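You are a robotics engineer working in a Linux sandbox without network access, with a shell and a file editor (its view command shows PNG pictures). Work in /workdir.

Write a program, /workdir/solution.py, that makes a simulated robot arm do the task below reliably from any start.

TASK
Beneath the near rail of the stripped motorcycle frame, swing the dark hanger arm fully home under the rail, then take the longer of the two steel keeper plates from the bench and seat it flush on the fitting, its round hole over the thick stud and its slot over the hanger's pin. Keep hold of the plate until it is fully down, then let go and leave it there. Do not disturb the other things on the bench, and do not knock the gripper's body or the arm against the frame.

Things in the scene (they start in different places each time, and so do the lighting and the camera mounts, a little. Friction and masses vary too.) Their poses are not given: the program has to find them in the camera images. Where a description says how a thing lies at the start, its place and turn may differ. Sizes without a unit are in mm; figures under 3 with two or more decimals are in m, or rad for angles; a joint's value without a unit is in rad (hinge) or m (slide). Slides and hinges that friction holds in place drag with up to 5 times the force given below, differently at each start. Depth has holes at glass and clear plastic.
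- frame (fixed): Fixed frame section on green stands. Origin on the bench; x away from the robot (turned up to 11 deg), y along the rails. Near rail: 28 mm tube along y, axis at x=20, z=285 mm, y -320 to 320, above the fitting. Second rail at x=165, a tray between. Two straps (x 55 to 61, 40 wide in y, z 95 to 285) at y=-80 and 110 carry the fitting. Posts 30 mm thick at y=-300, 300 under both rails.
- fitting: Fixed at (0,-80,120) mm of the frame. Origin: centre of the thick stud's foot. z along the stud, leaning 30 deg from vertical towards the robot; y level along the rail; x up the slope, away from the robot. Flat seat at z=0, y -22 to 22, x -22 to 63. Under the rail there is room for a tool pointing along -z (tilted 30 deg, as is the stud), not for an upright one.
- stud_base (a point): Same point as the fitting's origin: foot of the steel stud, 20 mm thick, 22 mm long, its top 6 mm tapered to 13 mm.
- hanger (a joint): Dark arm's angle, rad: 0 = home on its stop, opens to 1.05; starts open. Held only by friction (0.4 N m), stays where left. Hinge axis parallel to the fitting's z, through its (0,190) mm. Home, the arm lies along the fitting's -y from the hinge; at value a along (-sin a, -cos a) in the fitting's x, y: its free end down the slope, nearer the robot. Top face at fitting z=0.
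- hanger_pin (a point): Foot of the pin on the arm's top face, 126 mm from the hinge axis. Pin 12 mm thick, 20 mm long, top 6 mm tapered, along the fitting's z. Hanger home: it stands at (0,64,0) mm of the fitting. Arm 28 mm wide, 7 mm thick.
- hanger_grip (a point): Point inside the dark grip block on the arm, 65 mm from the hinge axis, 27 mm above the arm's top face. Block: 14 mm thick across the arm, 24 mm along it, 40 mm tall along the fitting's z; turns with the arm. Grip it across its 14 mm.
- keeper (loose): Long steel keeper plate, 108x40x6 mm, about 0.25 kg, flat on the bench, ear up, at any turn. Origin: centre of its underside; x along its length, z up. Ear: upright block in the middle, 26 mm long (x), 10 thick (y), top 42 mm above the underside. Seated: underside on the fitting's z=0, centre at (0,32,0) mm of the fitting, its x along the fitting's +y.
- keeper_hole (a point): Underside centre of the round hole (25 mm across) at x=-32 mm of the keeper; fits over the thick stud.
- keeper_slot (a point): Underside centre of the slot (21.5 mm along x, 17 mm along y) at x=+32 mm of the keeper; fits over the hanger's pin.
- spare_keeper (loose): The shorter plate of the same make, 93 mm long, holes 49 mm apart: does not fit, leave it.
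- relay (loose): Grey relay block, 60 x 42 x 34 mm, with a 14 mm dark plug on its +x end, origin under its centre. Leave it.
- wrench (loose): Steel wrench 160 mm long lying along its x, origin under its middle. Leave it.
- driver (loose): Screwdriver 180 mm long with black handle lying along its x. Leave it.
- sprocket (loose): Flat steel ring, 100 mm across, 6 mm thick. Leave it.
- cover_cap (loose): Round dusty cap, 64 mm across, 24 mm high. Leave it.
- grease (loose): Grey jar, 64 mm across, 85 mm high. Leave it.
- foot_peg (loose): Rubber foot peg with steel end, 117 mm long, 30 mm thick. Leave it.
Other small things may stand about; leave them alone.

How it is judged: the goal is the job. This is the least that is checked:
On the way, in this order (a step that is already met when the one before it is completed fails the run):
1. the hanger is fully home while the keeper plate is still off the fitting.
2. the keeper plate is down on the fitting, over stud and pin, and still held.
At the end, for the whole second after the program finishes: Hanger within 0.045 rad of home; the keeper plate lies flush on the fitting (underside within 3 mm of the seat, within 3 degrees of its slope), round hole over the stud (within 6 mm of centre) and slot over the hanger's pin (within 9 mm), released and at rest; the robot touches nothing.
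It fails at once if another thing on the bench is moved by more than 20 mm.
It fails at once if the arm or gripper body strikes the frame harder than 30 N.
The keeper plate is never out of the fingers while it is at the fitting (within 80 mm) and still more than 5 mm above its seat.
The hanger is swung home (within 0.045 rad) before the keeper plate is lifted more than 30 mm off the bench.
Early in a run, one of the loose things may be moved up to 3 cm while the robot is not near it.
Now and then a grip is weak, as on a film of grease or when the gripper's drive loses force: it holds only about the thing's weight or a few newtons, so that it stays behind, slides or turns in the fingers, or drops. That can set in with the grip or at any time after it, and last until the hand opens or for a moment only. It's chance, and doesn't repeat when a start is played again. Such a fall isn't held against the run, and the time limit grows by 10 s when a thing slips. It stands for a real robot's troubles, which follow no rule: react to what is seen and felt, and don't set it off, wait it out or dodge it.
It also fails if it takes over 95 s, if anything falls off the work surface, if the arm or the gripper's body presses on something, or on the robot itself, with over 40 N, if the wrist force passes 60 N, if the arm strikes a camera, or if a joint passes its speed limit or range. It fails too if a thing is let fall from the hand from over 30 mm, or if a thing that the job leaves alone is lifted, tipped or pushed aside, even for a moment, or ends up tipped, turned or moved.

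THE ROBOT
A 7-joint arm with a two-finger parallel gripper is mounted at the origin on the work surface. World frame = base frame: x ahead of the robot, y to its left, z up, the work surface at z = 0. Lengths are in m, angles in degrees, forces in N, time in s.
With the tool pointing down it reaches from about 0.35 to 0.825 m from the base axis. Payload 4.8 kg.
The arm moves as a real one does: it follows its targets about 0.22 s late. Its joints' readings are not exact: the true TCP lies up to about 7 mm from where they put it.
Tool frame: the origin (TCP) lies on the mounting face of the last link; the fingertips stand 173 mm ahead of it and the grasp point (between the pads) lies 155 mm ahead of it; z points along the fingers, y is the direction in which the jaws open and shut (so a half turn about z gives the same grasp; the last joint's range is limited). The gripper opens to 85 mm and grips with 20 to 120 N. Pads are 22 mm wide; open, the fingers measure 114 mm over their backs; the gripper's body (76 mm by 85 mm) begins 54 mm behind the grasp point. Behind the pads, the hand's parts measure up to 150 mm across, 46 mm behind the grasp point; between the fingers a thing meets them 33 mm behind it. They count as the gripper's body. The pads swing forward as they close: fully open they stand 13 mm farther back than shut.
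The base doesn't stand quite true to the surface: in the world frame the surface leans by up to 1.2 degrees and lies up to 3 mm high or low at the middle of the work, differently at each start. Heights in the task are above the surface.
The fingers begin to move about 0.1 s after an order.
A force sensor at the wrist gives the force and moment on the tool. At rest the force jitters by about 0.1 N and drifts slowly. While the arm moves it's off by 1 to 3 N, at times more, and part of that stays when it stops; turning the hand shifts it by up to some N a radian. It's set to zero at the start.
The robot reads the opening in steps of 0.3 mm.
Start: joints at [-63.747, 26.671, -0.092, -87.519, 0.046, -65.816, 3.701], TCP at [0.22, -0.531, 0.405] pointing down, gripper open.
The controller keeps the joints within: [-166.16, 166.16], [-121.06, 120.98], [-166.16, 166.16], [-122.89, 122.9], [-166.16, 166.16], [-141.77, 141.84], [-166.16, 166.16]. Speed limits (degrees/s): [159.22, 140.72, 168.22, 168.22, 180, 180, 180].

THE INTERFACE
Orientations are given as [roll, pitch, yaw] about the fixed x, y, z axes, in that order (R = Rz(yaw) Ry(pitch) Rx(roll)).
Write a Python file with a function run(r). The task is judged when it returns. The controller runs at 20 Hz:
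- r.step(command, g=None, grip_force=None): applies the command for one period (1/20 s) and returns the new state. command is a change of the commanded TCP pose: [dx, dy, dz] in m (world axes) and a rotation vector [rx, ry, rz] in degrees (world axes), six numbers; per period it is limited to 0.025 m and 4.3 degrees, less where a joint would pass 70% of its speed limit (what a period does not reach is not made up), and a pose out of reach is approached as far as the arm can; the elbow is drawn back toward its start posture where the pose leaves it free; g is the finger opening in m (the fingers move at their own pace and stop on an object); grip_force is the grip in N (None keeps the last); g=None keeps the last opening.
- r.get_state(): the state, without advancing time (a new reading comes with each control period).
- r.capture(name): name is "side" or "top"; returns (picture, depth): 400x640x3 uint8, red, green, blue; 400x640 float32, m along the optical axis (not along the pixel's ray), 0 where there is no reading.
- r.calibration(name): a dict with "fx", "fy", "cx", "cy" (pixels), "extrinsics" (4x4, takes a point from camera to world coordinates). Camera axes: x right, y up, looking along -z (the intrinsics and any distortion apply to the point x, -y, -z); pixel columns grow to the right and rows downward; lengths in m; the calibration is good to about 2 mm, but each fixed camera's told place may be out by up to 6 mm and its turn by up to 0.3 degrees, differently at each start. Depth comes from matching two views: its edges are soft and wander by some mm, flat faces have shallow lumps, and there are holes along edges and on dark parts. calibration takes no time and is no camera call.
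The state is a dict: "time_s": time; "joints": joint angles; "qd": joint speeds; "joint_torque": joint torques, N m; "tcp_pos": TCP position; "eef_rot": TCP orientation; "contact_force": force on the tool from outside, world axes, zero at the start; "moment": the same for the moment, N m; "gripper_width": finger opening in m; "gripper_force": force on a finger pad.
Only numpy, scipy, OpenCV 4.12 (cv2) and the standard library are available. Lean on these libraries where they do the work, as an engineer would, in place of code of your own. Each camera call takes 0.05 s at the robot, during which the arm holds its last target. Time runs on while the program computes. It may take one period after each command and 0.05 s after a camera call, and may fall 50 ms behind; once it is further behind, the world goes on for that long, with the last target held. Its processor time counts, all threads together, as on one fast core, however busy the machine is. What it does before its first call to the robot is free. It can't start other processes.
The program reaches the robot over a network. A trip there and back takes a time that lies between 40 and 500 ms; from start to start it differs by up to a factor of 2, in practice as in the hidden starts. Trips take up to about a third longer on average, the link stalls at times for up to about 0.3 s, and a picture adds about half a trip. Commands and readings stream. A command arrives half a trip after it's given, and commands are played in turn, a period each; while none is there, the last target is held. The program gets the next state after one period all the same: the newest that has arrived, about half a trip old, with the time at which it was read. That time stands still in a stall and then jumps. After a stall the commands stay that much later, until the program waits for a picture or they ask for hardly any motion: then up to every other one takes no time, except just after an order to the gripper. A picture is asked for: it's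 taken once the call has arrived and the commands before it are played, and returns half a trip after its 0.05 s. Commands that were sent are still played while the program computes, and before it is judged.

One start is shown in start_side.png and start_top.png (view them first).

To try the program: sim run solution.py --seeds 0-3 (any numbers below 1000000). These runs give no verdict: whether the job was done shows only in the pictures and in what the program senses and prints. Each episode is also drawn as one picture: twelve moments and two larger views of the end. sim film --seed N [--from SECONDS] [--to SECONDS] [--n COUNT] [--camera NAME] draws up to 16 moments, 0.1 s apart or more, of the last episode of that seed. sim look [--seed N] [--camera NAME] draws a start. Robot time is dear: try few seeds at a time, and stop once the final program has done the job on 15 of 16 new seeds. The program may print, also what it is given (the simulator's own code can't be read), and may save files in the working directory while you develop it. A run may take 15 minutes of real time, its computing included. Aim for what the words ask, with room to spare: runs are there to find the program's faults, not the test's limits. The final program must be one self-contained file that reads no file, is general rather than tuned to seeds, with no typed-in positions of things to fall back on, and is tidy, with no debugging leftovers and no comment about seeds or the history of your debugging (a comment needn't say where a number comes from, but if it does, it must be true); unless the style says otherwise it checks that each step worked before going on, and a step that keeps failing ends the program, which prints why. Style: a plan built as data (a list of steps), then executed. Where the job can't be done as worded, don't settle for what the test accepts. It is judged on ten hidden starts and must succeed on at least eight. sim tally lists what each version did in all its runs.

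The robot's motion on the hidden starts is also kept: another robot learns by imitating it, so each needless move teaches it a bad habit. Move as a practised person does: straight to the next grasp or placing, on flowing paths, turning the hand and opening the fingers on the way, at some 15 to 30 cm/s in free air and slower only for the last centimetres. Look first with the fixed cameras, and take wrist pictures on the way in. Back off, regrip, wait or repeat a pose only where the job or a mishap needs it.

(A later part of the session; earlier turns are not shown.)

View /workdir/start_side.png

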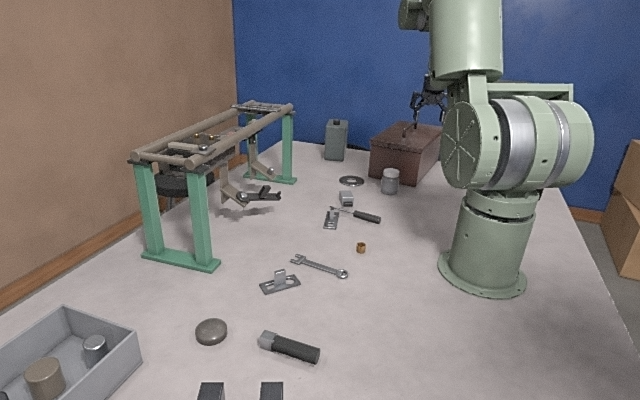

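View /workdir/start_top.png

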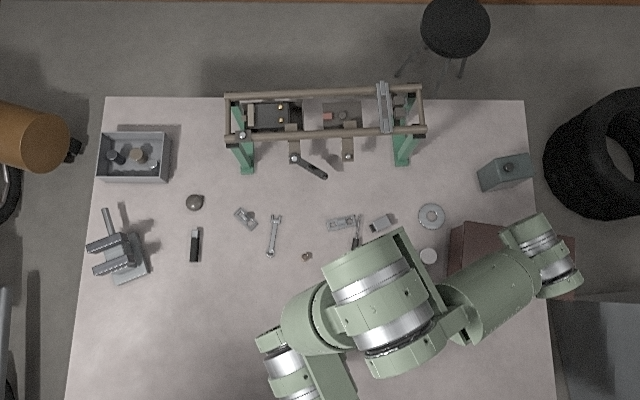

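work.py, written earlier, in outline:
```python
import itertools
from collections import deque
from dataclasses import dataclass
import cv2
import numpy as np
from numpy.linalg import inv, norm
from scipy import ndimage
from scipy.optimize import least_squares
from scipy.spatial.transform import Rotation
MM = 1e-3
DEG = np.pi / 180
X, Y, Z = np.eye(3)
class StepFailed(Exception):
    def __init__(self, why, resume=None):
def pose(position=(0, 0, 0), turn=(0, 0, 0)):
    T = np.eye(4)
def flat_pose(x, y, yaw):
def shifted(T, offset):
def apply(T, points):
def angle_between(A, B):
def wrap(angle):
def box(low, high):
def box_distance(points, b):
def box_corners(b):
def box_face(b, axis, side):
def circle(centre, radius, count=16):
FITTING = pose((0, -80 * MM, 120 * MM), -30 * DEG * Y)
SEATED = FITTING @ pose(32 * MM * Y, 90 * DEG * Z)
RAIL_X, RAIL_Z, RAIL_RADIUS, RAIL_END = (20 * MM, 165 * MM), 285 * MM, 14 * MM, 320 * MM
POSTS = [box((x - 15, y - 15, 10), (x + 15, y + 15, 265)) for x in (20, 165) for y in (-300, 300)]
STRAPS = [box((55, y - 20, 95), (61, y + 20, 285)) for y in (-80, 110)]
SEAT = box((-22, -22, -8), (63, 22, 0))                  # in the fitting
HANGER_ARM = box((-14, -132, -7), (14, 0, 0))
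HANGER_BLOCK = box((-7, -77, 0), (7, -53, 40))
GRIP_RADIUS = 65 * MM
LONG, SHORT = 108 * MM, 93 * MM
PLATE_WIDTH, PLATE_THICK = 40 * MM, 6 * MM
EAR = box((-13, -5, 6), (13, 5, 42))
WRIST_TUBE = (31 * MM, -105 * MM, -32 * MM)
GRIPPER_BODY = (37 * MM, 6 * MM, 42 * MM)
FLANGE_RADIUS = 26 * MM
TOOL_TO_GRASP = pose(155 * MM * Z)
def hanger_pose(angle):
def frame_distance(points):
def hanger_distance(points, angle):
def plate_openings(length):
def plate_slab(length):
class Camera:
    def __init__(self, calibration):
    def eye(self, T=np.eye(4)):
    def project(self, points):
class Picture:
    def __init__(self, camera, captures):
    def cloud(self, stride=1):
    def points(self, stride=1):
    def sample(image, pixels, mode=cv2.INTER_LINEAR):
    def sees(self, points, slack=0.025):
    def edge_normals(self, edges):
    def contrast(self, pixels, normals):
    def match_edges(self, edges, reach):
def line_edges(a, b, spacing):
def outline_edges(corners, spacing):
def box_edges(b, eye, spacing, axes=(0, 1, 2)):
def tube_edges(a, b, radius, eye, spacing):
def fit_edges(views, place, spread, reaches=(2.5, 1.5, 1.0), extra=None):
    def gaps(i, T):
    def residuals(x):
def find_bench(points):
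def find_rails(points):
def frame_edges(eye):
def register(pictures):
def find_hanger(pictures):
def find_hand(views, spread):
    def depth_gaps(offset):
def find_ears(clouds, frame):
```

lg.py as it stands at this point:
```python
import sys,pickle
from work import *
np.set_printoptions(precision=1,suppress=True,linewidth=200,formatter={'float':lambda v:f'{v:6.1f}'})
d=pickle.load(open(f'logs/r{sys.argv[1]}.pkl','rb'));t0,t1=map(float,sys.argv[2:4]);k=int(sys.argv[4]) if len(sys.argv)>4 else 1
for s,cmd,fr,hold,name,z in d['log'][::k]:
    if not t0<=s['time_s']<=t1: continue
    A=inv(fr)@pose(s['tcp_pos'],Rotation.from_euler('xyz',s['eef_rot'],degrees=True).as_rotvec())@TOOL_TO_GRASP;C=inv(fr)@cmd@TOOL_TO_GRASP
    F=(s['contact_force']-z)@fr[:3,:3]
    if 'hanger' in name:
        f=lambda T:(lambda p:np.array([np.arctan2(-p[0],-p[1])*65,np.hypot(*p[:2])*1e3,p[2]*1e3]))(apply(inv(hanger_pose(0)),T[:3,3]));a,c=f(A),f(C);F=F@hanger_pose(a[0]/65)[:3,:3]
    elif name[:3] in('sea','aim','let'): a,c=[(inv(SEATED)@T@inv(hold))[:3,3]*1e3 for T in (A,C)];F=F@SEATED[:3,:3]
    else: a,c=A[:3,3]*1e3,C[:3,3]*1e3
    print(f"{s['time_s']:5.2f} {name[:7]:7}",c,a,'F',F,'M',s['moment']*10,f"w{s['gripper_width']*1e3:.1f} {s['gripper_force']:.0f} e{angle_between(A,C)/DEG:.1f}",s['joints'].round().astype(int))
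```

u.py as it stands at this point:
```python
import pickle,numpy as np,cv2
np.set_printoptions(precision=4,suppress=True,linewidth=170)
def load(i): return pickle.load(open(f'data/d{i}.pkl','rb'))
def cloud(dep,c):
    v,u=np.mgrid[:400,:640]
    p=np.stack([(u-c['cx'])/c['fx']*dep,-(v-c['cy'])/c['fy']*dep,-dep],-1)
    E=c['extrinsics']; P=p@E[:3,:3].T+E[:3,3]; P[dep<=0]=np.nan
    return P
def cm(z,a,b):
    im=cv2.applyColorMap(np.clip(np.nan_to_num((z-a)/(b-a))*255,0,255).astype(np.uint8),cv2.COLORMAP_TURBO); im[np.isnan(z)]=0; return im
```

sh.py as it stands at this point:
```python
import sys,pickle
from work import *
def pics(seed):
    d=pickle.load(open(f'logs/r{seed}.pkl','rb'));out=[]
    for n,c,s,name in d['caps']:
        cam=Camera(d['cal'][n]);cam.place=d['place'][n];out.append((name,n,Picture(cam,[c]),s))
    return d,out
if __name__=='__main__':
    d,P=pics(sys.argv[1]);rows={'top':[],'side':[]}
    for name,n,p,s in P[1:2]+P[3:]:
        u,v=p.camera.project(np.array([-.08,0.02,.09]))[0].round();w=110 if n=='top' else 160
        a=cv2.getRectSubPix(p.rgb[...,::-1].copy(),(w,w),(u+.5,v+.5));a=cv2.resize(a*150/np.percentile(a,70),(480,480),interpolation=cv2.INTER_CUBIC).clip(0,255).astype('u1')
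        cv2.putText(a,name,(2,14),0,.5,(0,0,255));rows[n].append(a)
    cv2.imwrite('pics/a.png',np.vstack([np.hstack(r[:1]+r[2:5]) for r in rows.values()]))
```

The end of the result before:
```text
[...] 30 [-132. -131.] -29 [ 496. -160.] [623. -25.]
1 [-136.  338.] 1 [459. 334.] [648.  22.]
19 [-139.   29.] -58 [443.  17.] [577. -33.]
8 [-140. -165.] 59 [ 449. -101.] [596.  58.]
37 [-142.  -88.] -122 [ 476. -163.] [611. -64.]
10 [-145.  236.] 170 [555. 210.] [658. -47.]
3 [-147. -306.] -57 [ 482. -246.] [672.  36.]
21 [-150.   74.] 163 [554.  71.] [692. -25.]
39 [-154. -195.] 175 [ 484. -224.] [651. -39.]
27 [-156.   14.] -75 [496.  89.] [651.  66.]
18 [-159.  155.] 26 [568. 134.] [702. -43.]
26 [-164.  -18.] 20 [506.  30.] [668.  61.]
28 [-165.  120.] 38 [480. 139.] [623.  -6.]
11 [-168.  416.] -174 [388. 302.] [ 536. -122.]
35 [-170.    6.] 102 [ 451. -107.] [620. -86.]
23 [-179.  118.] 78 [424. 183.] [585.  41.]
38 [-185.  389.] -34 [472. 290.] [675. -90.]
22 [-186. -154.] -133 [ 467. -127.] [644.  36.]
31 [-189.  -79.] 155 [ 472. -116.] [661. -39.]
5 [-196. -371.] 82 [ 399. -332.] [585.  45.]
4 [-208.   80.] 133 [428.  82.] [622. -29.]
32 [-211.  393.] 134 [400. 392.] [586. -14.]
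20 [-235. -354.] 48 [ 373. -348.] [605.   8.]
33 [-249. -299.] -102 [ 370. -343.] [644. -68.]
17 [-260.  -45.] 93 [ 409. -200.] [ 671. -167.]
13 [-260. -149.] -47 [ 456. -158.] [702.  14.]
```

```bash
cd /workdir && cat > t16.py <<'F'
from work import *
import work,pickle,types,multiprocessing as mp
work.print=lambda *a:None
R=pickle.load(open('keepers.pkl','rb'))
def one(k):
    rng=np.random.default_rng(k);W=R[k%40][1]
    while True:
        r=rng.uniform(.43,.62);a=rng.uniform(-45,45)*DEG;p=apply(inv(W),np.array([r*np.cos(a),r*np.sin(a),0]))
        if not (abs(abs(p[1])-300*MM)<.08 and p[0]>-.07) and p[0]<.03: break
    T=flat_pose(p[0],p[1],rng.uniform(-np.pi,np.pi))
    j=Job.__new__(Job);j.hanger=0.;j.arm=types.SimpleNamespace(target=lambda:block_grasp(0),base=lambda:inv(W)[:2,3])
    try: h,g=j.choose_grasp(T);l=(inv(T)@g)[:3,2];return (*p[:2]*1e3,np.degrees(np.arctan2(T[1,0],T[0,0])),np.degrees(np.arcsin(l[0])),np.degrees(np.arcsin(l[1])))
    except StepFailed: return (*p[:2]*1e3,np.degrees(np.arctan2(T[1,0],T[0,0])),np.nan,np.nan)
if __name__=='__main__':
    A=np.array(mp.Pool(4).map(one,range(600)));np.set_printoptions(precision=0,suppress=True)
    print('fail',np.isnan(A[:,3]).mean(),'roll',[(t,(abs(A[:,4])>t).mean()) for t in (3,9,15,20)],'lean',[(t,(abs(A[:,3])>t).mean()) for t in (3,17,24)]);print(A[np.isnan(A[:,3])]);print(A[abs(A[:,4])>15])
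F
OMP_NUM_THREADS=1 python3 t16.py
```

```text
fail 0.06666666666666667 roll [(3, np.float64(0.09666666666666666)), (9, np.float64(0.056666666666666664)), (15, np.float64(0.025)), (20, np.float64(0.011666666666666667))] lean [(3, np.float64(0.13333333333333333)), (17, np.float64(0.06333333333333334)), (24, np.float64(0.045))]
[[ -14.  -44.  -47.   nan   nan]
 [ -35.    0.   73.   nan   nan]
 [ -47.  -19.   95.   nan   nan]
 [  -8.  123.  -13.   nan   nan]
 [  11. -108.    7.   nan   nan]
 [  24.  -34. -156.   nan   nan]
 [  13.   -7.   64.   nan   nan]
 [ -25.  113.  -92.   nan   nan]
 [ -47.  138. -118.   nan   nan]
 [ -23.   82.  -76.   nan   nan]
 [ -21.  119. -102.   nan   nan]
 [ -15.   37.   77.   nan   nan]
 [   5.  -51.  -40.   nan   nan]
 [  22.  125.   16.   nan   nan]
 [ -15.  114. -105.   nan   nan]
 [ -32.   22. -105.   nan   nan]
 [ -10.  -70.  -79.   nan   nan]
 [  15.  -42.  151.   nan   nan]
 [  -2.  113.   36.   nan   nan]
 [  -5.  -17.  100.   nan   nan]
 [ -16.   27.  149.   nan   nan]
 [  21.   94. -178.   nan   nan]
 [  -8.   12.   83.   nan   nan]
 [ -36.  161.   50.   nan   nan]
 [ -10.  -73. -170.   nan   nan]
 [ -56.   -0.  -89.   nan   nan]
 [ -20.   50.   99.   nan   nan]
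 [  -3.  -81.  108.   nan   nan]
 [   9.  -43. -111.   nan   nan]
 [ -12.   54.  -36.   nan   nan]
 [  20.  -68.  -65.   nan   nan]
 [  10.  -61. -112.   nan   nan]
 [  27.   35. -106.   nan   nan]
 [ -54.  -12.  -82.   nan   nan]
 [ -44.  -34.  -96.   nan   nan]
 [ -33. -120.  -61.   nan   nan]
 [  23.  -96. -153.   nan   nan]
 [  21.  109.   14.   nan   nan]
 [  23.   -6.   64.   nan   nan]
 [ -17.  -22.   86.   nan   nan]]
[[ -46.   20.  131.  -28.  -21.]
 [ -58.   98.   75.   35.  -19.]
 [ -57.  112. -106.  -35.   19.]
 [ -70.   20.   98.    0.  -24.]
 [ -72.  -41.  102.  -14.  -17.]
 [   9. -152.  110.    0.  -18.]
 [ -75.  106.   88.   28.  -21.]
 [ -71.   53.  -81.    0.   24.]
 [ -72.   37.  126.   -7.  -18.]
 [ -68.   97.  112.  -21.  -22.]
 [ -50.    9. -107.  -21.   22.]
 [ -54.   -2.  106.  -14.  -23.]
 [ -36. -109.  -72.  -28.   16.]
 [ -18.  195. -174.  -21.   17.]
 [ -74.   39.  -56.    0.   18.]]
```

```bash
cd /workdir && cat > t17.py <<'F'
from work import *
import pickle,multiprocessing as mp
R=pickle.load(open('keepers.pkl','rb'))
def one(i):
    d=pickle.load(open(f'data/d{i}.pkl','rb'))
    cams=[Camera(d[n+'_cal']) for n in ('top','side')]
    pics=[Picture(c,d[n][:2]) for c,n in zip(cams,('top','side'))];W=register(pics);a=find_hanger(pics)
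    gx,gy=np.mgrid[100:-330:-2,450:-450:-2]*MM;G=np.dstack([gx,gy,0*gx+.003])
    p=pics[0];pix=p.camera.project(G)[0];img=p.sample(p.rgb,pix)[...,::-1];img=(img*150/np.median(img)).clip(0,255)
    t=cv2.GaussianBlur(p.tone,(0,0),.8);g=np.sqrt((cv2.Sobel(t,-1,1,0)**2+cv2.Sobel(t,-1,0,1)**2).mean(2))/8
    e=p.sample(g,pix);c=p.sample(np.nan_to_num(p.cloud()[...,2]).astype('f4'),pix)
    m=img.copy()*.5;m[e>.02]=(0,160,160);m[e>.035]=(0,255,255);m[c>.01]=(0,255,0);m[c>.05]=(0,0,255)
    o=np.hstack([img,m]).astype('u1');cv2.putText(o,str(i),(2,14),0,.5,(0,0,255));return o
if __name__=='__main__':
    I=mp.Pool(4).map(one,[0,2,6,7,12,14,15,16,19,24,29,30,34,36]);cv2.imwrite('pics/a.png',np.vstack([np.hstack(I[k:k+2]) for k in range(0,14,2)]))
F
OMP_NUM_THREADS=1 python3 t17.py
```

View /workdir/pics/a.png

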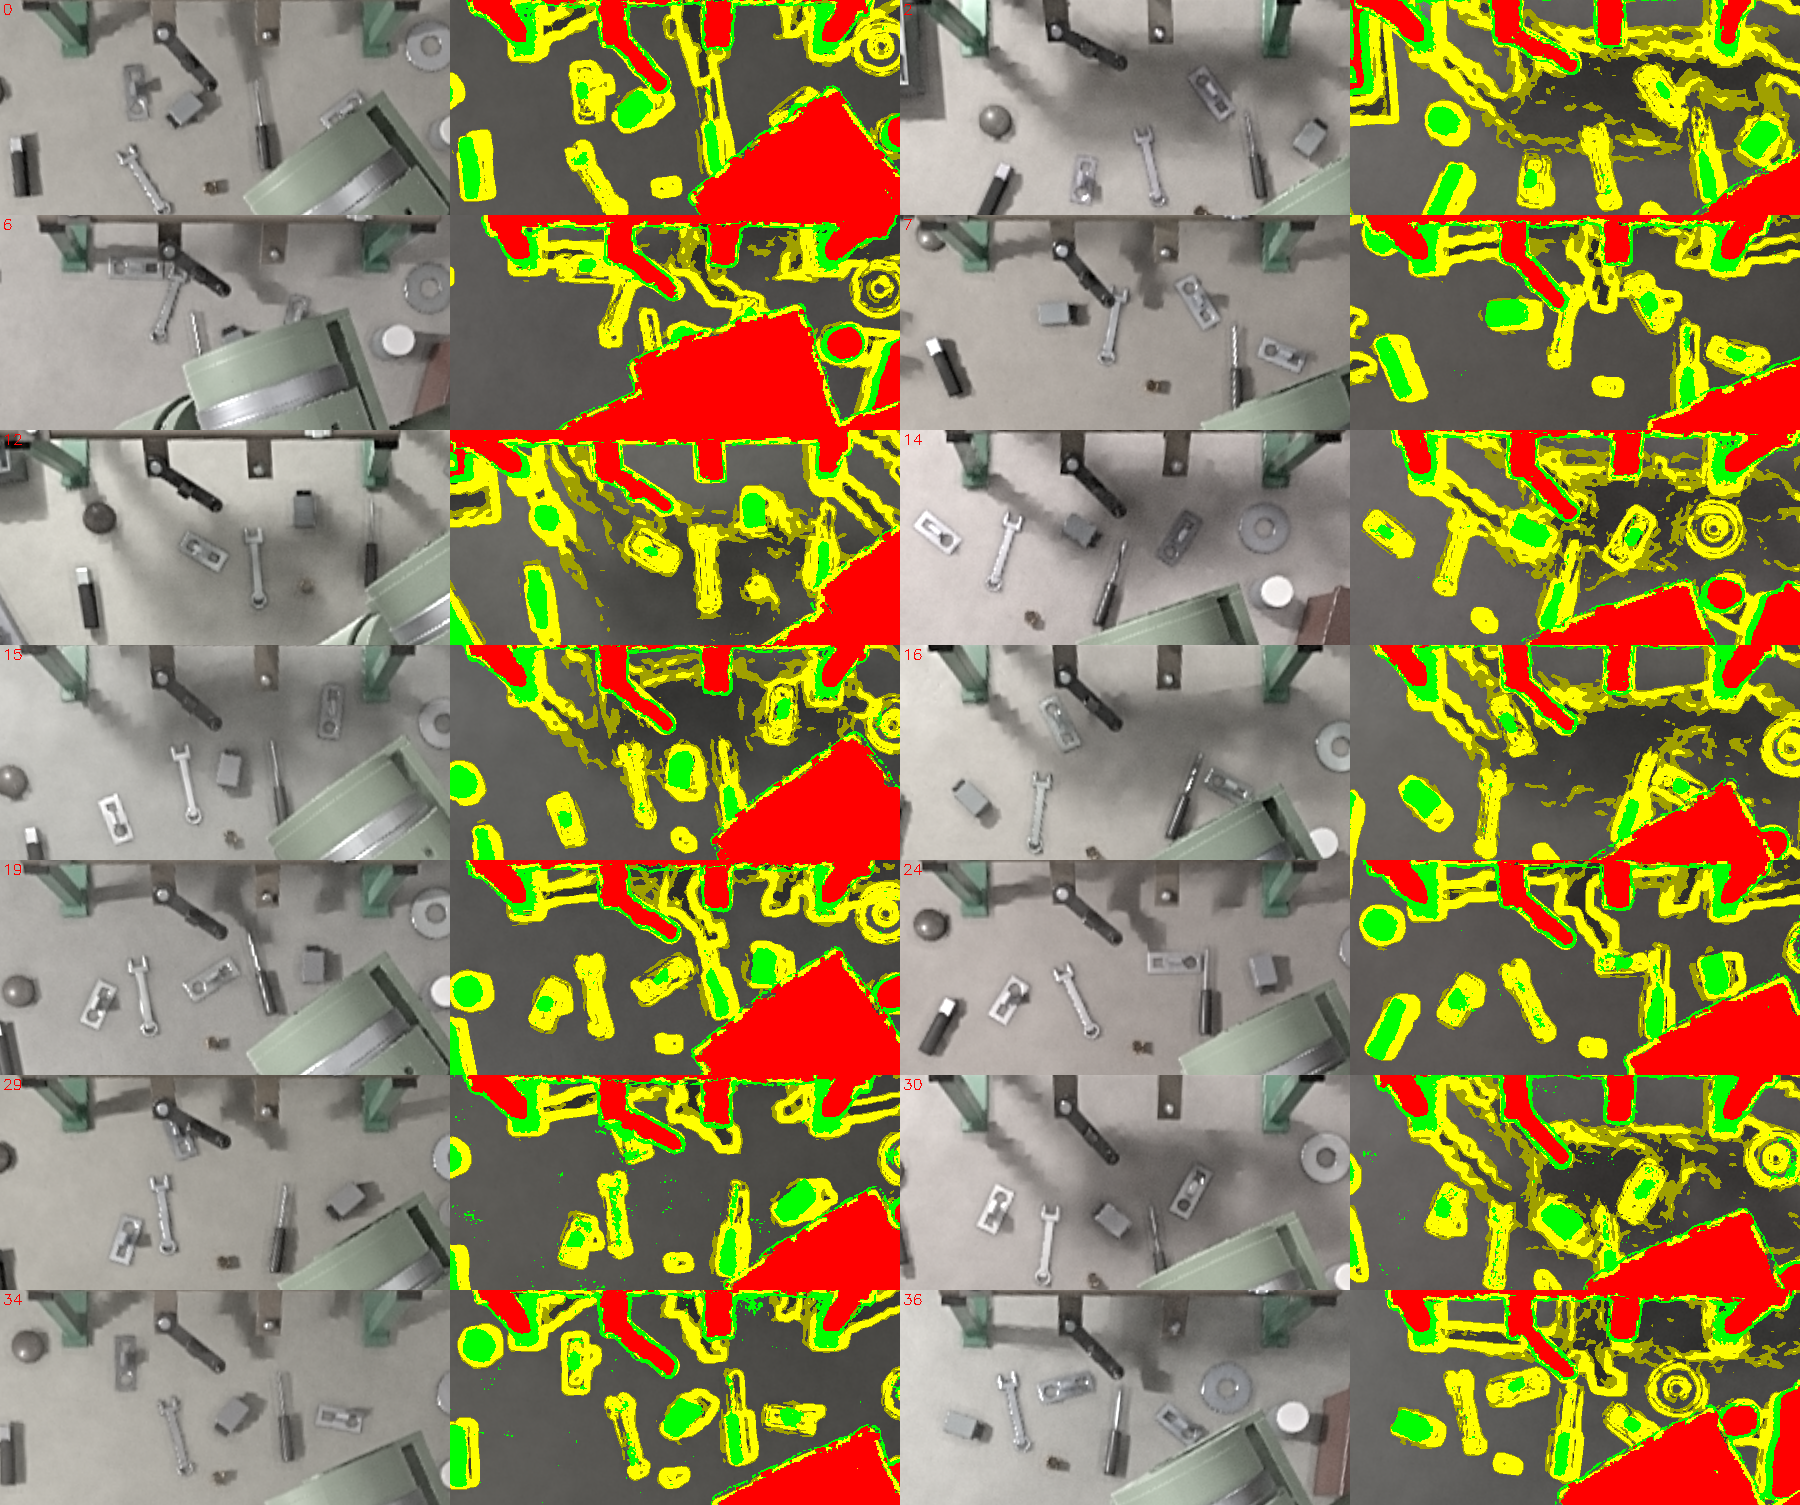

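```bash
cd /workdir && cat > t18.py <<'F'
from work import *
import pickle,glob
S=[]
for f in glob.glob('logs/r*.pkl'):
    d=pickle.load(open(f,'rb'));S+=[l[0] for l in d['log'][::5]]
P=np.array([s['tcp_pos'] for s in S]);Zs=Rotation.from_euler('xyz',[s['eef_rot'] for s in S],degrees=True).as_matrix()[:,:,2];Q=np.array([s['joints'] for s in S])
def res(x):
    w=P-x[0]*Zs;return norm(w-[0,0,x[1]],axis=1)-np.sqrt(x[2]+x[3]*np.cos(np.radians(Q[:,3])))
r=least_squares(res,[.19,.35,.35,.35]);print(r.x,np.abs(r.fun).max(),np.sqrt(r.x[2]+r.x[3]*np.cos(np.radians(122.9))));print(Q.min(0),Q.max(0))
F
python3 t18.py
```

```text
[0.14894705 0.38326667 0.33486373 0.33472704] 0.0963561494409318 0.3912142110595741
[ -63.74852214    5.46441965  -78.11883061 -122.88750851  -42.19782416
  -65.81590371 -157.37484807] [ 73.72614543  83.41912991  19.71206935 -83.95364611 119.22135092
   0.78967308 141.91562419]
```

```bash
cd /workdir && ls *.py; cat >> t18.py <<'F'
def fk(q,x):
    q=np.radians(q);T=pose(x[0]*Z)@pose(turn=q[0]*Z)@pose(turn=q[1]*Y)@pose(turn=q[2]*Z)@pose(x[1]*Z)@pose(turn=sg[0]*q[3]*Y)@pose(turn=q[4]*Z)@pose(x[2]*Z)@pose(turn=sg[1]*q[5]*Y)@pose(turn=q[6]*Z)@pose(x[3]*Z);return T
for sg in ((1,1),(-1,1),(-1,-1),(1,-1)):
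    r=least_squares(lambda x:np.concatenate([fk(q,x)[:3,3]-p for q,p in zip(Q[::20],P[::20])]),[.36,.42,.4,.126]);print(sg,r.x,abs(r.fun).max())
for f in sorted(glob.glob('logs/r*.pkl')):
    d=pickle.load(open(f,'rb'));L=d['log'];i=np.argmin([l[0]['joints'][3] for l in L]);print(f,L[i][4],L[i][0]['joints'].round())
F
python3 t18.py
```

```text
a1.py
a2.py
a3.py
a4.py
dev.py
ed.py
f1.py
grab.py
k.py
lg.py
ov.py
p1.py
probe.py
sh.py
t1.py
t10.py
t11.py
t12.py
t13.py
t14.py
t15.py
t16.py
t17.py
t18.py
t2.py
t3.py
t4.py
t5.py
t6.py
t7.py
t8.py
t9.py
u.py
v.py
v2.py
work.py
work_keep.py
[0.14894705 0.38326667 0.33486373 0.33472704] 0.0963561494409318 0.3912142110595741
[ -63.74852214    5.46441965  -78.11883061 -122.88750851  -42.19782416
  -65.81590371 -157.37484807] [ 73.72614543  83.41912991  19.71206935 -83.95364611 119.22135092
   0.78967308 141.91562419]
(1, 1) [ 0.29977998 -0.04145136 -0.29761116 -0.22508356] 0.2122873636073383
(-1, 1) [ 0.4328405   0.34710743  0.65436558 -0.10979288] 0.0877110193267075
(-1, -1) [0.45011964 0.36391031 0.43190212 0.166428  ] 0.07198808282131086
(1, -1) [ 0.28596567  0.00472569 -0.61921336  0.16420758] 0.25187305552550443
logs/r1023.pkl reach the hanger [  19.   12.  -20. -122.   -8.  -32.    1.]
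logs/r12.pkl carry the plate [  47.   25.  -47. -122.   38.  -23.   53.]
logs/r14.pkl reach the hanger [  -1.   12.   -9. -122.   -0.  -25.  -44.]
logs/r20.pkl reach the hanger [  17.   12.  -21. -122.   -4.  -29.  -17.]
logs/r23.pkl reach the hanger [  19.   12.  -20. -122.   -8.  -32.    1.]
logs/r29.pkl reach the plate [  29.   26.  -18. -123.   70.   -3.  -91.]
logs/r30.pkl reach the hanger [   6.   11.  -13. -122.   -3.  -30.  -17.]
logs/r31.pkl reach the hanger [  -6.   10.   -0. -122.   -9.  -31.  -13.]
logs/r32.pkl reach the hanger [  17.   12.  -21. -123.   -4.  -30.  -11.]
logs/r33.pkl reach the hanger [  -8.   12.    1. -122.  -13.  -31.   -9.]
logs/r34.pkl carry the plate [  18.   17.  -15. -123.   16.  -16.  -93.]
logs/r35.pkl reach the hanger [   9.   15.  -11. -122.   -7.  -20.  -53.]
logs/r36.pkl reach the hanger [  17.   14.  -24. -122.   -2.  -26.  -30.]
logs/r37.pkl reach the hanger [   5.   11.  -14. -122.   -3.  -27.  -33.]
logs/r40.pkl reach the hanger [  -9.    9.    3. -121.  -11.  -37.    8.]
logs/r41.pkl reach the hanger [   8.   10.  -13. -122.   -2.  -31.  -16.]
logs/r42.pkl reach the hanger [  25.   11.  -25. -122.   -3.  -30.  -20.]
logs/r43.pkl swing the hanger home [  27.   28.  -27. -123.   26.   -1. -119.]
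```

```bash
cd /workdir && cat k.py f1.py | head -80; python3 lg.py 43 2 22 4 | cut -c1-75,135-220
```

```text
from f1 import *
log,shots,cal=pickle.load(open('data/probe.pkl','rb'))
Q=np.radians([s['joints'] for s,_,_ in log]);P=np.array([s['tcp_pos'] for s,_,_ in log]);RR=Ro.from_euler('xyz',[s['eef_rot'] for s,_,_ in log],degrees=True)
ax=np.array([[0,0,1],[0,1,0],[0,0,1],[0,-1,0],[0,0,1],[0,-1,0],[0,0,1.]])
R=Ro.identity(len(Q));Rs=[np.tile(np.eye(3),(len(Q),1,1))]
for j in range(7): R=R*Ro.from_rotvec(Q[:,j:j+1]*ax[j]);Rs.append(R.as_matrix())
e=(R.inv()*RR).as_rotvec(degrees=True);print(e[::40])
cols=[(0,0),(0,1),(0,2),(1,0),(1,1),(2,0),(2,2),(3,0),(3,1),(4,0),(4,2),(5,0),(5,1),(6,0),(6,2)]
A=np.stack([Rs[i][:,:,k].ravel() for i,k in cols],1);x=np.linalg.lstsq(A,P.ravel(),rcond=None)[0];print(list(zip(cols,x.round(4))),np.std(A@x-P.ravel()))
for s in shots:
  for n in ('top','side'):
    Pc=cloud(s[n][1],cal[n]).reshape(-1,3);T=np.eye(4);T[:3,:3]=Ro.from_euler('xyz',s['s']['eef_rot'],degrees=True).as_matrix();T[:3,3]=s['s']['tcp_pos']
    L=tr(inv(T),Pc);rr=np.hypot(L[:,0],L[:,1])
    print(n,[(z,int(1e3*np.median(rr[m])),m.sum()) for z in range(-160,80,15) if (m:=(abs(L[:,2]*1e3-z)<7)&(rr<.06)).sum()>5].__repr__().replace('np.int64',''))
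from u import *
from scipy.optimize import least_squares
from scipy.spatial.transform import Rotation as Ro
def plane(P):
    Q=P[::3,::3].reshape(-1,3); Q=Q[np.isfinite(Q[:,0])]
    Q=Q[(Q[:,0]>.15)&(Q[:,0]<.75)&(abs(Q[:,1])<.5)&(abs(Q[:,2])<.035)]
    A=np.c_[Q[:,0],Q[:,1],np.ones(len(Q))]; m=np.ones(len(Q),bool)
    for t in (.015,.008,.006,.006,.006):
        c=np.linalg.lstsq(A[m],Q[m,2],rcond=None)[0]; m=abs(A@c-Q[:,2])<t
    return c
def bench(c):
    z=np.array([-c[0],-c[1],1]);z/=np.linalg.norm(z);x=np.array([1,0,c[0]]);x/=np.linalg.norm(x)
    T=np.eye(4);T[:3,:3]=np.c_[x,np.cross(z,x),z];T[2,3]=c[2];return T
def tr(T,P): return P@T[:3,:3].T+T[:3,3]
def pl(x,y,a):
    T=np.eye(4);T[:2,:2]=[[np.cos(a),-np.sin(a)],[np.sin(a),np.cos(a)]];T[:2,3]=x,y;return T
def box(P,c,h):
    q=abs(P-c)-h; return np.linalg.norm(np.maximum(q,0),axis=1)+np.minimum(q.max(1),0)
def sdf(P):
    d=[]
    for x in (.02,.165):
        d.append(np.maximum(np.hypot(P[:,0]-x,P[:,2]-.285)-.014,abs(P[:,1])-.32))
        for y in (-.3,.3): d.append(box(P,[x,y,.14],[.015,.015,.14]))
    for y in (-.08,.11):
        d.append(box(P,[.058,y,.19],[.003,.02,.095]))
    F=(P-[0,-.08,.12])@Ro.from_euler('y',-30,degrees=True).as_matrix()
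    d.append(box(F,[.0205,0,-.004],[.0425,.022,.004]))
    return np.min(d,0)
inv=np.linalg.inv
out={}
if __name__=='__main__':
  for i in range(12):
    d=load(i);x0=None
    for n in ('top','side'):
        dep=np.array([x[1] for x in d[n]]);dep=np.where((dep>0).all(0),dep.mean(0),0)
        P=cloud(dep,d[n+'_cal']);c=plane(P);B=bench(c);Q=tr(inv(B),P.reshape(-1,3));Q=Q[np.isfinite(Q[:,0])]
        Q=Q[(Q[:,0]>.45)&(Q[:,0]<.95)&(abs(Q[:,1])<.5)&(Q[:,2]>.03)&(Q[:,2]<.32)]
        if x0 is None:
            R=Q[Q[:,2]>.275];(cx,cy),(w,h),a=cv2.minAreaRect(R[:,:2].astype(np.float32));a=np.radians((a+45)%90-45)
            x0=[cx-.0925*np.cos(a),cy-.0925*np.sin(a),a]
        for t in (.02,.008,.005):
            S=Q[abs(sdf(tr(inv(pl(*x0)),Q)))<t]
            x0=least_squares(lambda x:sdf(tr(inv(pl(*x)),S)),x0,loss='soft_l1',f_scale=.002).x
        T=B@pl(*x0);out[i,n]=T
        print(i,n,np.degrees(c[:2]),round((c@[.5,0,1])*1e3,1),x0[:2]*1e3,np.degrees(x0[2]).round(2),len(S))
  pickle.dump(out,open('fr.pkl','wb'))
 2.19 reach t [  31.3  304.9  190.9] [  31.0  373.0  220.7] F [  -1.0   -0.    5 -114    5  -48  -28]
 2.39 reach t [  31.0  253.0  169.9] [  30.4  319.6  199.0] F [  -0.9   -0.    5 -119    5  -43  -34]
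 2.59 reach t [  30.6  201.0  149.2] [  29.7  267.0  178.9] F [  -1.8   -1.   -2 -122    6  -38  -40]
 2.79 reach t [  32.0  148.6  130.6] [  28.7  213.3  158.5] F [  -2.1   -1.  -13 -122    7  -33  -44]
 2.99 reach t [  37.3   96.3  113.6] [  29.8  159.6  137.6] F [  -1.5   -0.  -24 -123    9  -28  -48]
 3.19 reach t [  47.1   61.1   92.8] [  33.8  107.1  119.1] F [  -1.2   -1.  -34 -123   11  -24  -53]
 3.39 reach t [  49.7   60.8   64.8] [  42.1   67.1   98.7] F [  -0.7   -1. -37 -123   14  -19  -57]
 3.58 reach t [  49.5   65.3   43.7] [  47.2   57.9   75.6] F [  -1.2   -1. -35 -123   17  -16  -61]
 3.79 reach t [  49.5   67.7   32.3] [  48.4   59.9   52.4] F [  -0.6   -1. -32 -123   20  -13  -65]
 3.99 reach t [  49.5   68.0   31.0] [  48.2   64.4   38.1] F [  -0.5   -2. -29 -123   22  -11  -67]
 4.19 reach t [  49.5   68.0   31.0] [  48.5   67.1   33.0] F [  -0.7   -2. -29 -123   22  -11  -68]
 4.68 grip th [  50.1   67.2   31.5] [  51.7   64.9   33.5] F [  -0.0    0. -28 -123   22  -10  -68]
 4.88 grip th [  49.5   68.0   31.0] [  50.7   66.9   32.2] F [   0.3    0. -28 -123   23  -10  -69]
 5.08 grip th [  49.5   68.0   31.0] [  49.6   68.5   31.7] F [   0.1    0. -28 -123   23  -10  -69]
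 5.28 swing t [  46.6   68.0   31.0] [  49.4   68.3   31.6] F [  -0.0   -0. -28 -123   23  -10  -69]
 5.48 swing t [  36.6   68.0   31.0] [  47.4   67.8   31.1] F [ -12.0   -4. -28 -123   23  -10  -72]
 5.68 swing t [  25.6   68.0   31.0] [  38.8   67.6   30.5] F [ -12.4    1.  -28 -123   23   -8  -79]
 5.88 swing t [  14.5   68.0   31.0] [  28.1   67.4   30.3] F [ -12.1    2.  -28 -123   23   -6  -88]
 6.08 swing t [   5.4   68.0   31.0] [  17.3   67.2   30.2] F [ -11.0    8. -28 -123   23   -4  -98]
 6.28 swing t [   1.5   68.0   31.0] [   9.8   67.5   29.5] F [ -11.1    3. -28 -123   24   -3 -107]
 6.48 swing t [  -1.1   68.0   31.0] [   5.5   67.7   29.1] F [ -11.0    3. -28 -123   25   -2 -112]
 6.68 swing t [  -2.4   68.0   31.0] [   2.4   67.6   29.2] F [ -10.7    2. -27 -123   25   -1 -115]
 6.88 swing t [  -3.1   68.0   31.0] [   1.3   67.5   29.1] F [ -11.5    3. -27 -123   26   -1 -117]
 7.08 swing t [  -3.7   68.0   31.0] [   1.4   67.4   29.1] F [ -14.0    3. -27 -123   26   -1 -118]
 7.28 swing t [  -4.4   68.0   31.0] [   1.4   67.4   29.1] F [ -17.0    4. -27 -123   26   -1 -118]
 7.48 swing t [  -0.1   68.0   31.0] [   1.4   67.3   29.0] F [ -19.4    4.  -27 -123   26   -1 -119]
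 8.12 reach t [ -16.9   42.9  146.5] [ -17.1   42.9  146.8] F [  -0.5    0. -28 -122   28   -2 -118]
 8.32 reach t [ -19.7   44.1  151.4] [ -17.2   43.0  147.0] F [  -0.1    0. -28 -122   28   -2 -118]
 8.53 reach t [ -32.7   49.3  172.7] [ -22.2   43.9  151.3] F [  -0.1   -0. -30 -122   28   -3 -117]
 8.72 reach t [ -49.6   49.4  182.2] [ -33.7   47.7  169.6] F [  -0.5    0. -35 -122   28   -6 -115]
 8.93 reach t [ -67.3   42.3  172.3] [ -48.9   49.2  179.4] F [  -0.3    1.  -39 -121   30  -10 -111]
 9.12 reach t [ -81.7   34.6  160.8] [ -64.1   46.8  175.4] F [   0.0    0.  -41 -120   34  -16 -105]
 9.32 reach t [ -92.7   26.9  149.4] [ -78.4   38.9  165.5] F [  -0.4    1.  -43 -118   38  -21  -97]
 9.53 reach t [-101.7   19.2  138.0] [ -89.8   30.9  153.7] F [  -1.4    1.  -45 -115   41  -27  -89]
 9.72 reach t [-108.9   11.5  126.5] [ -98.4   24.3  143.0] F [  -0.7    2.  -46 -113   44  -33  -80]
 9.93 reach t [-112.1    3.8  115.1] [-105.2   16.7  132.2] F [  -0.5    2.  -47 -110   45  -38  -69]
10.12 reach t [-112.6   -3.2  101.8] [-108.9    9.1  120.5] F [   0.1    3.  -48 -107   45  -43  -57]
10.32 reach t [-112.8   -5.6   76.7] [-108.4   -0.4  108.3] F [  -1.6    3. -47 -104   45  -47  -45]
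10.53 reach t [-112.8   -5.6   51.3] [-109.8   -1.7   85.3] F [  -0.7    3. -44 -103   45  -47  -39]
10.72 reach t [-112.8   -5.6   35.4] [-103.0   -3.5   63.2] F [   0.0    2. -40 -103   44  -44  -37]
10.93 reach t [-112.8   -5.6   31.0] [-104.9   -4.2   45.1] F [   0.0    2. -37 -104   43  -41  -36]
11.12 reach t [-112.8   -5.6   31.0] [-112.7   -5.2   32.3] F [  -0.1    2. -34 -105   41  -39  -35]
11.32 grip th [-112.8   -5.6   32.8] [-113.2   -6.0   31.3] F [  -0.5    2. -32 -106   39  -38  -33]
11.53 grip th [-112.8   -5.6   32.8] [-111.6   -6.0   34.4] F [  -0.3    3. -31 -106   37  -37  -32]
11.72 carry t [-112.8   -5.6   32.8] [-111.6   -5.9   34.4] F [  -0.3    8. -29 -107   35  -37  -30]
11.93 carry t [-112.8   -5.6   36.1] [-111.7   -5.9   34.4] F [   1.0    7. -28 -107   33  -36  -29]
12.12 carry t [-112.8   -5.6   55.8] [-113.0   -6.1   36.3] F [  -0.5    3. -27 -107   32  -36  -28]
12.32 carry t [-113.0   -6.1   87.5] [-113.8   -6.2   51.4] F [  -0.2    2. -27 -108   29  -37  -26]
12.53 carry t [-114.6   -9.8  106.9] [-112.2   -7.6   81.6] F [   0.7    3. -28 -108   27  -40  -25]
12.72 carry t [-116.1  -15.1  119.0] [-112.2   -9.1  105.7] F [  -1.1    3.  -26 -109   24  -39  -32]
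12.93 carry t [-113.3  -20.4  130.9] [-114.2  -13.0  119.8] F [  -0.6    3.  -23 -113   22  -36  -44]
13.12 carry t [-108.1  -25.8  142.8] [-112.5  -18.3  132.4] F [  -0.9    2.  -19 -116   21  -33  -59]
13.32 carry t [-100.9  -31.1  154.8] [-108.7  -24.5  144.3] F [  -0.8    3.  -14 -118   21  -31  -75]
13.53 carry t [ -91.6  -36.4  166.7] [-102.3  -29.9  156.3] F [  -1.6    1.  -11 -120   23  -29  -92]
13.72 carry t [ -77.9  -41.7  178.6] [ -93.6  -35.0  168.2] F [  -1.2    1.   -7 -121   27  -27 -111]
13.93 carry t [ -62.4  -45.9  187.1] [ -81.2  -39.9  179.8] F [  -0.6    1.   -4 -122   32  -26 -131]
14.12 carry t [ -45.8  -46.8  185.3] [ -67.1  -44.3  188.7] F [  -0.1    0.  -1 -122   36  -25 -146]
14.32 carry t [ -36.8  -46.8  182.9] [ -56.0  -43.9  189.1] F [  -0.7    0.   1 -121   37  -24 -152]
14.53 carry t [ -36.2  -46.8  182.7] [ -41.9  -48.1  185.1] F [   0.6    0.   1 -120   38  -24 -152]
14.72 carry t [ -36.2  -46.8  182.7] [ -39.0  -47.0  181.0] F [  -0.3    0.   1 -120   38  -23 -152]
15.29 seat th [  -1.7   -2.7   38.2] [  -0.5   -2.9   38.0] F [   0.1    0.   1 -119   38  -23 -153]
15.49 seat th [  -1.0   -1.5   34.5] [  -0.9   -3.3   38.1] F [  -0.1    0.  1 -119   38  -23 -153]
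15.68 seat th [  -0.1   -0.1   28.8] [  -2.6   -5.5   37.7] F [   0.1   -0.  1 -119   39  -23 -153]
15.89 seat th [   0.2    0.3   24.8] [  -2.7   -4.0   32.2] F [  -0.4   -0.  1 -119   39  -22 -154]
16.09 seat th [   0.5    0.8   24.8] [   0.6   -2.5   25.8] F [   0.3   -0.  2 -119   40  -22 -154]
16.29 seat th [   0.4    1.1   21.5] [   0.4   -2.4   25.0] F [  -0.3   -0.  2 -120   40  -21 -155]
16.37 seat th [   0.3    1.4   18.7] [   0.5   -1.6   24.6] F [  -0.4   -0.  2 -120   40  -21 -155]
16.69 seat th [   0.3    1.5   18.0] [   0.4    1.1   20.0] F [   0.0   -0.  2 -120   41  -21 -155]
16.89 seat th [   0.2    1.4   15.2] [   0.4    1.0   19.4] F [   0.5   -0.  2 -120   41  -21 -156]
17.09 seat th [   0.2    1.3   11.7] [   0.7    0.7   18.2] F [   4.2    0.  2 -120   41  -21 -156]
17.29 seat th [   0.8    1.3    6.9] [   1.2    1.7   15.0] F [   3.5   -0.  3 -120   41  -20 -156]
17.49 seat th [   0.8    1.2    2.2] [   1.4    2.6   11.0] F [   3.3   -0.  3 -120   42  -20 -156]
17.69 seat th [   0.8    1.1   -0.2] [   1.7    3.3    6.4] F [   2.3   -1.  3 -120   42  -19 -157]
17.89 seat th [   0.7    0.8   -1.6] [   2.3    4.3    2.1] F [   1.8   -3.  4 -120   42  -19 -157]
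18.09 let go  [   0.9    0.4    1.0] [   1.6    2.9    0.5] F [   4.9    1.   4 -120   43  -19 -157]
18.29 let go  [   0.9    0.4    1.0] [   1.2    2.6   -0.6] F [   3.4    2.   4 -119   43  -19 -157]
18.49 let go  [   0.9    0.4    1.0] [   0.7    1.6   -0.5] F [   0.0   -0.   4 -119   43  -19 -157]
18.69 let go  [   0.9    0.4    6.1] [  -0.1    1.3   -0.3] F [  -0.1   -0.   4 -119   43  -19 -157]
18.89 let go  [   0.9    1.0   29.4] [   0.6    1.0    1.1] F [  -0.1   -0.   4 -119   43  -19 -157]
19.09 let go  [   1.0    7.6   61.1] [   0.7    0.0   11.2] F [   0.1   -0.   3 -119   41  -20 -156]
19.29 let go  [   1.0   13.1   77.7] [  -1.9   -3.7   37.7] F [  -0.7   -0.   0 -119   40  -23 -154]
```

```bash
cd /workdir && cat > t19.py <<'F'
from work import *
import pickle,glob
S=[]
for f in glob.glob('logs/r*.pkl'):
    d=pickle.load(open(f,'rb'));S+=[l[0] for l in d['log'][::5]]
Q=np.radians([s['joints'] for s in S]);P=np.array([s['tcp_pos'] for s in S]);RR=Rotation.from_euler('xyz',[s['eef_rot'] for s in S],degrees=True)
ax=np.array([[0,0,1],[0,1,0],[0,0,1],[0,-1,0],[0,0,1],[0,-1,0],[0,0,1.]])
for s4,s6 in ((1,1),(1,-1),(-1,1),(-1,-1)):
  a=ax.copy();a[3]*=s4;a[5]*=s6
  R=Rotation.identity(len(Q));Rs=[np.tile(np.eye(3),(len(Q),1,1))]
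  for j in range(7): R=R*Rotation.from_rotvec(Q[:,j:j+1]*a[j]);Rs.append(R.as_matrix())
  e=(R.inv()*RR).as_matrix();print(s4,s6,e.std(0).max(),e.mean(0).round(2).tolist())
  cols=[(0,0),(0,1),(0,2),(1,0),(1,1),(2,0),(2,2),(3,0),(3,1),(4,0),(4,2),(5,0),(5,1),(6,0),(6,2)]
  A=np.stack([Rs[i][:,:,k].ravel() for i,k in cols],1);x=np.linalg.lstsq(A,P.ravel(),rcond=None)[0];print([(c,float(v)) for c,v in zip(cols,x.round(3)) if v],np.std(A@x-P.ravel()))
F
python3 t19.py
```

```text
1 1 5.495945489945204e-15 [[-1.0, -0.0, 0.0], [0.0, -1.0, 0.0], [0.0, 0.0, 1.0]]
[((0, 2), 0.347), ((1, 1), 0.11), ((2, 2), 0.463), ((3, 1), -0.083), ((4, 2), 0.401), ((5, 1), -0.064), ((6, 2), 0.192)] 1.3521455789973307e-15
1 -1 0.47580073583553373 [[-0.69, 0.02, 0.3], [0.02, -0.87, 0.23], [0.3, 0.23, 0.56]]
[((0, 0), 0.009), ((0, 1), 0.015), ((0, 2), 0.328), ((1, 0), -0.044), ((1, 1), 0.116), ((2, 0), 0.029), ((2, 2), 0.414), ((3, 0), -0.036), ((3, 1), -0.105), ((4, 0), -0.083), ((4, 2), 0.71), ((5, 0), 0.134), ((5, 1), -0.062), ((6, 0), -0.118), ((6, 2), -0.108)] 0.008176743278685356
-1 1 0.6609092463872916 [[-0.23, 0.2, -0.24], [0.26, -0.03, -0.36], [-0.27, -0.38, -0.63]]
[((0, 0), 0.025), ((0, 1), 0.016), ((0, 2), 0.281), ((1, 0), 0.03), ((1, 1), 0.106), ((2, 0), -0.027), ((2, 2), -0.022), ((3, 0), 0.785), ((3, 1), -0.157), ((4, 0), 0.275), ((4, 2), 0.234), ((5, 0), 0.202), ((5, 1), -0.002), ((6, 0), -0.124), ((6, 2), -0.063)] 0.018190507406632195
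-1 -1 0.5851001084123784 [[-0.67, 0.17, -0.36], [0.17, -0.3, -0.43], [-0.36, -0.43, -0.03]]
[((0, 0), 0.023), ((0, 1), 0.016), ((0, 2), 0.291), ((1, 0), 0.016), ((1, 1), 0.107), ((2, 0), -0.01), ((2, 2), -0.011), ((3, 0), 0.831), ((3, 1), -0.161), ((4, 0), 0.284), ((4, 2), 0.28), ((5, 0), -0.065), ((5, 1), 0.001), ((6, 0), 0.121), ((6, 2), -0.063)] 0.01914343924444569
```

```bash
cd /workdir && cat > kin.py <<'F'
from work import *
LIM=np.radians([166,121,166,122.8,166,141.7,166])
def fk(q):
    return pose(.347*Z,q[0]*Z)@pose(.11*Y,q[1]*Y)@pose((0,0,0),q[2]*Z)@pose(.463*Z)@pose(-.083*Y,-q[3]*Y)@pose((0,0,0),q[4]*Z)@pose(.401*Z)@pose(-.064*Y,-q[5]*Y)@pose((0,0,0),q[6]*Z)@pose(.192*Z,np.pi*Z)
Q0=np.radians([-63.747,26.671,-0.092,-87.519,0.046,-65.816,3.701])
def ik(T,q):
    def res(x):
        A=fk(x);return np.r_[(A[:3,3]-T[:3,3])*1e3,Rotation.from_matrix(A[:3,:3]@T[:3,:3].T).as_rotvec()*300,(x-q)*.5,x[2]*.1]
    r=least_squares(res,np.clip(q,-LIM+1e-4,LIM-1e-4),bounds=(-LIM,LIM),max_nfev=40);return r.x,norm(r.fun[:6])
def wd(T): return norm(apply(T,-.192*Z)-.347*Z)
if __name__=='__main__':
    import pickle,glob
    np.set_printoptions(precision=0,suppress=True)
    for f in sorted(glob.glob('logs/r*.pkl')):
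        L=pickle.load(open(f,'rb'))['log'];d=[wd(fk(np.radians(l[0]['joints']))) for l in L];i=np.argmin(d);print(f,round(d[i],3),L[i][4],L[i][0]['joints'],abs(fk(np.radians(L[i][0]['joints']))[:3,3]-L[i][0]['tcp_pos']).max().round(4))
    for x,y,a in ((.535,0,0),(.535,-.12,10),(.535,-.12,-10),(.535,.12,10),(.535,.12,-10)):
        W=flat_pose(x,y,a*DEG)
        for nm,T in (('open',backed_off(block_grasp(1.05),.07)),('open',block_grasp(1.05)),('home',block_grasp(0)),('hover',SEATED@pose(.06*Z)@ear_grasp(0))):
            T=W@T@inv(TOOL_TO_GRASP);q,e=ik(T,np.radians([10,15,-15,-120,0,-30,0]));print(x,y,a,nm,round(wd(T),3),np.degrees(q),round(e,1))
F
python3 kin.py
```

```text
logs/r1023.pkl 0.382 let go [  38.   22.  -32. -120.   10.  -11.  -82.] 0.0006
logs/r12.pkl 0.318 carry the plate [  59.   29.  -52. -122.   43.  -22.   61.] 0.0008
logs/r14.pkl 0.401 reach the plate [  19.   24.  -23. -119.   11.   -9. -102.] 0.0005
logs/r20.pkl 0.391 carry the plate [   9.   16.  -11. -122.   16.  -13. -106.] 0.0005
logs/r23.pkl 0.382 let go [  38.   22.  -32. -120.   10.  -11.  -82.] 0.0006
logs/r29.pkl 0.333 carry the plate [  45.   36.  -38. -119.   83.  -11.  -50.] 0.0009
logs/r30.pkl 0.405 reach the hanger [   6.   11.  -13. -122.   -3.  -30.  -17.] 0.0005
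logs/r31.pkl 0.434 reach the hanger [ -11.    9.    1. -122.   -6.  -32.  -15.] 0.0005
logs/r32.pkl 0.371 carry the plate [  27.   20.  -24. -122.   17.  -14. -102.] 0.0006
logs/r33.pkl 0.44 reach the hanger [ -12.   10.    2. -122.  -10.  -33.  -11.] 0.0005
logs/r34.pkl 0.378 carry the plate [  25.   18.  -19. -123.   14.  -18.  -78.] 0.0005
logs/r35.pkl 0.415 reach the hanger [   6.   14.  -10. -122.   -5.  -21.  -53.] 0.0005
logs/r36.pkl 0.313 reach the plate [  61.   42.  -59. -122.   46.  -21. -120.] 0.0008
logs/r37.pkl 0.405 reach the hanger [   8.   12.  -15. -122.   -5.  -26.  -33.] 0.0005
logs/r40.pkl 0.444 reach the hanger [ -15.    8.    4. -121.   -8.  -38.    5.] 0.0005
logs/r41.pkl 0.406 reach the hanger [   8.   10.  -13. -122.   -2.  -31.  -16.] 0.0005
logs/r42.pkl 0.388 reach the hanger [  31.   12.  -27. -122.   -4.  -29.  -19.] 0.0005
logs/r43.pkl 0.346 reach the plate [  38.   26.  -39. -122.   29.   -9. -112.] 0.0007
0.535 0 0 open 0.385 [  54.   21.  -31. -123.   -8.  -24.    3.] 0.0
0.535 0 0 open 0.382 [  46.   30.  -27. -123.   -1.  -14.   -5.] 0.0
0.535 0 0 home 0.378 [  55.   39.  -40. -123.  -10.   -3.  -52.] 0.0
0.535 0 0 hover 0.354 [  19.   15.  -24. -123.   29.  -15. -119.] 0.0
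0.535 -0.12 10 open 0.352 [  32.   18.  -35. -123.   19.  -23.  -56.] 0.0
0.535 -0.12 10 open 0.351 [  19.   26.  -24. -123.   32.  -15.  -71.] 0.0
0.535 -0.12 10 home 0.346 [  15.   24.  -21. -123.   42.   -4. -142.] 0.0
0.535 -0.12 10 hover 0.416 [ -36.   12.    9. -120.   36.  -28. -157.] 0.0
0.535 -0.12 -10 open 0.389 [  36.   20.  -28. -123.   -9.  -24.   -1.] 0.0
0.535 -0.12 -10 open 0.387 [  30.   29.  -24. -123.   -3.  -13.   -7.] 0.0
0.535 -0.12 -10 home 0.383 [  39.   38.  -38. -123.  -13.   -2.  -53.] 0.0
0.535 -0.12 -10 hover 0.37 [  -4.   13.  -15. -123.   26.  -16. -121.] 0.0
0.535 0.12 10 open 0.405 [  58.   19.  -22. -123.  -17.  -26.   13.] 0.0
0.535 0.12 10 open 0.402 [  54.   30.  -22. -123.  -13.  -15.    8.] 0.0
0.535 0.12 10 home 0.398 [  65.   39.  -38. -123.  -29.   -4.  -32.] 0.0
0.535 0.12 10 hover 0.363 [  33.   16.  -23. -123.   22.  -14. -108.] 0.0
0.535 0.12 -10 open 0.475 [  49.   22.   -9. -116.  -26.  -38.   42.] 0.0
0.535 0.12 -10 open 0.468 [  50.   32.  -14. -116.  -26.  -27.   41.] 0.0
0.535 0.12 -10 home 0.465 [  54.   34.  -21. -117.  -46.  -26.    0.] 0.0
0.535 0.12 -10 hover 0.364 [  63.   27.  -43. -123.    2.  -12.  -54.] 0.0
```

```bash
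cd /workdir && cat > t20.py <<'F'
from work import *
import pickle,multiprocessing as mp
R=pickle.load(open('keepers.pkl','rb'))
def one(i):
    d=pickle.load(open(f'data/d{i}.pkl','rb'))
    cams=[Camera(d[n+'_cal']) for n in ('top','side')]
    pics=[Picture(c,d[n][:2]) for c,n in zip(cams,('top','side'))];W=register(pics);a=find_hanger(pics);o=[]
    for p in pics:
        c=p.cloud();z=c[...,2];sm=cv2.dilate((z>.2).astype('u1'),np.ones((9,9)))>0
        P=c[(z>.06)&(z<.2)&~sm];P=P[(frame_distance(P)>.03)&(hanger_distance(P,a)>.05)]
        L=apply(inv(R[i][2]),P);k=np.argsort(norm(L[:,:2],axis=1))[15];o.append((L[k]*1e3).round())
    return i,*o
if __name__=='__main__':
    for r in sorted(mp.Pool(4).map(one,range(40)),key=lambda r:min(norm(r[1][:2]),norm(r[2][:2])))[:10]: print(*r)
F
OMP_NUM_THREADS=1 python3 t20.py
```

```text
5 [-115.   85.   84.] [-65.  77.  72.]
34 [102. 328.  63.] [108. -15.  69.]
29 [-161. -429.   61.] [-93.  58.  89.]
6 [-451.  166.   68.] [124.  61.  81.]
33 [156.  46. 158.] [   4. -141.   72.]
15 [-112. -273.   76.] [106. 109.  75.]
20 [-143.  -73.  163.] [-125. -111.  157.]
0 [ 62. 420.  71.] [165.  14. 106.]
7 [353. 209.  64.] [-87. 156.  72.]
16 [-239. -418.   62.] [ 45. 174.  71.]
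```

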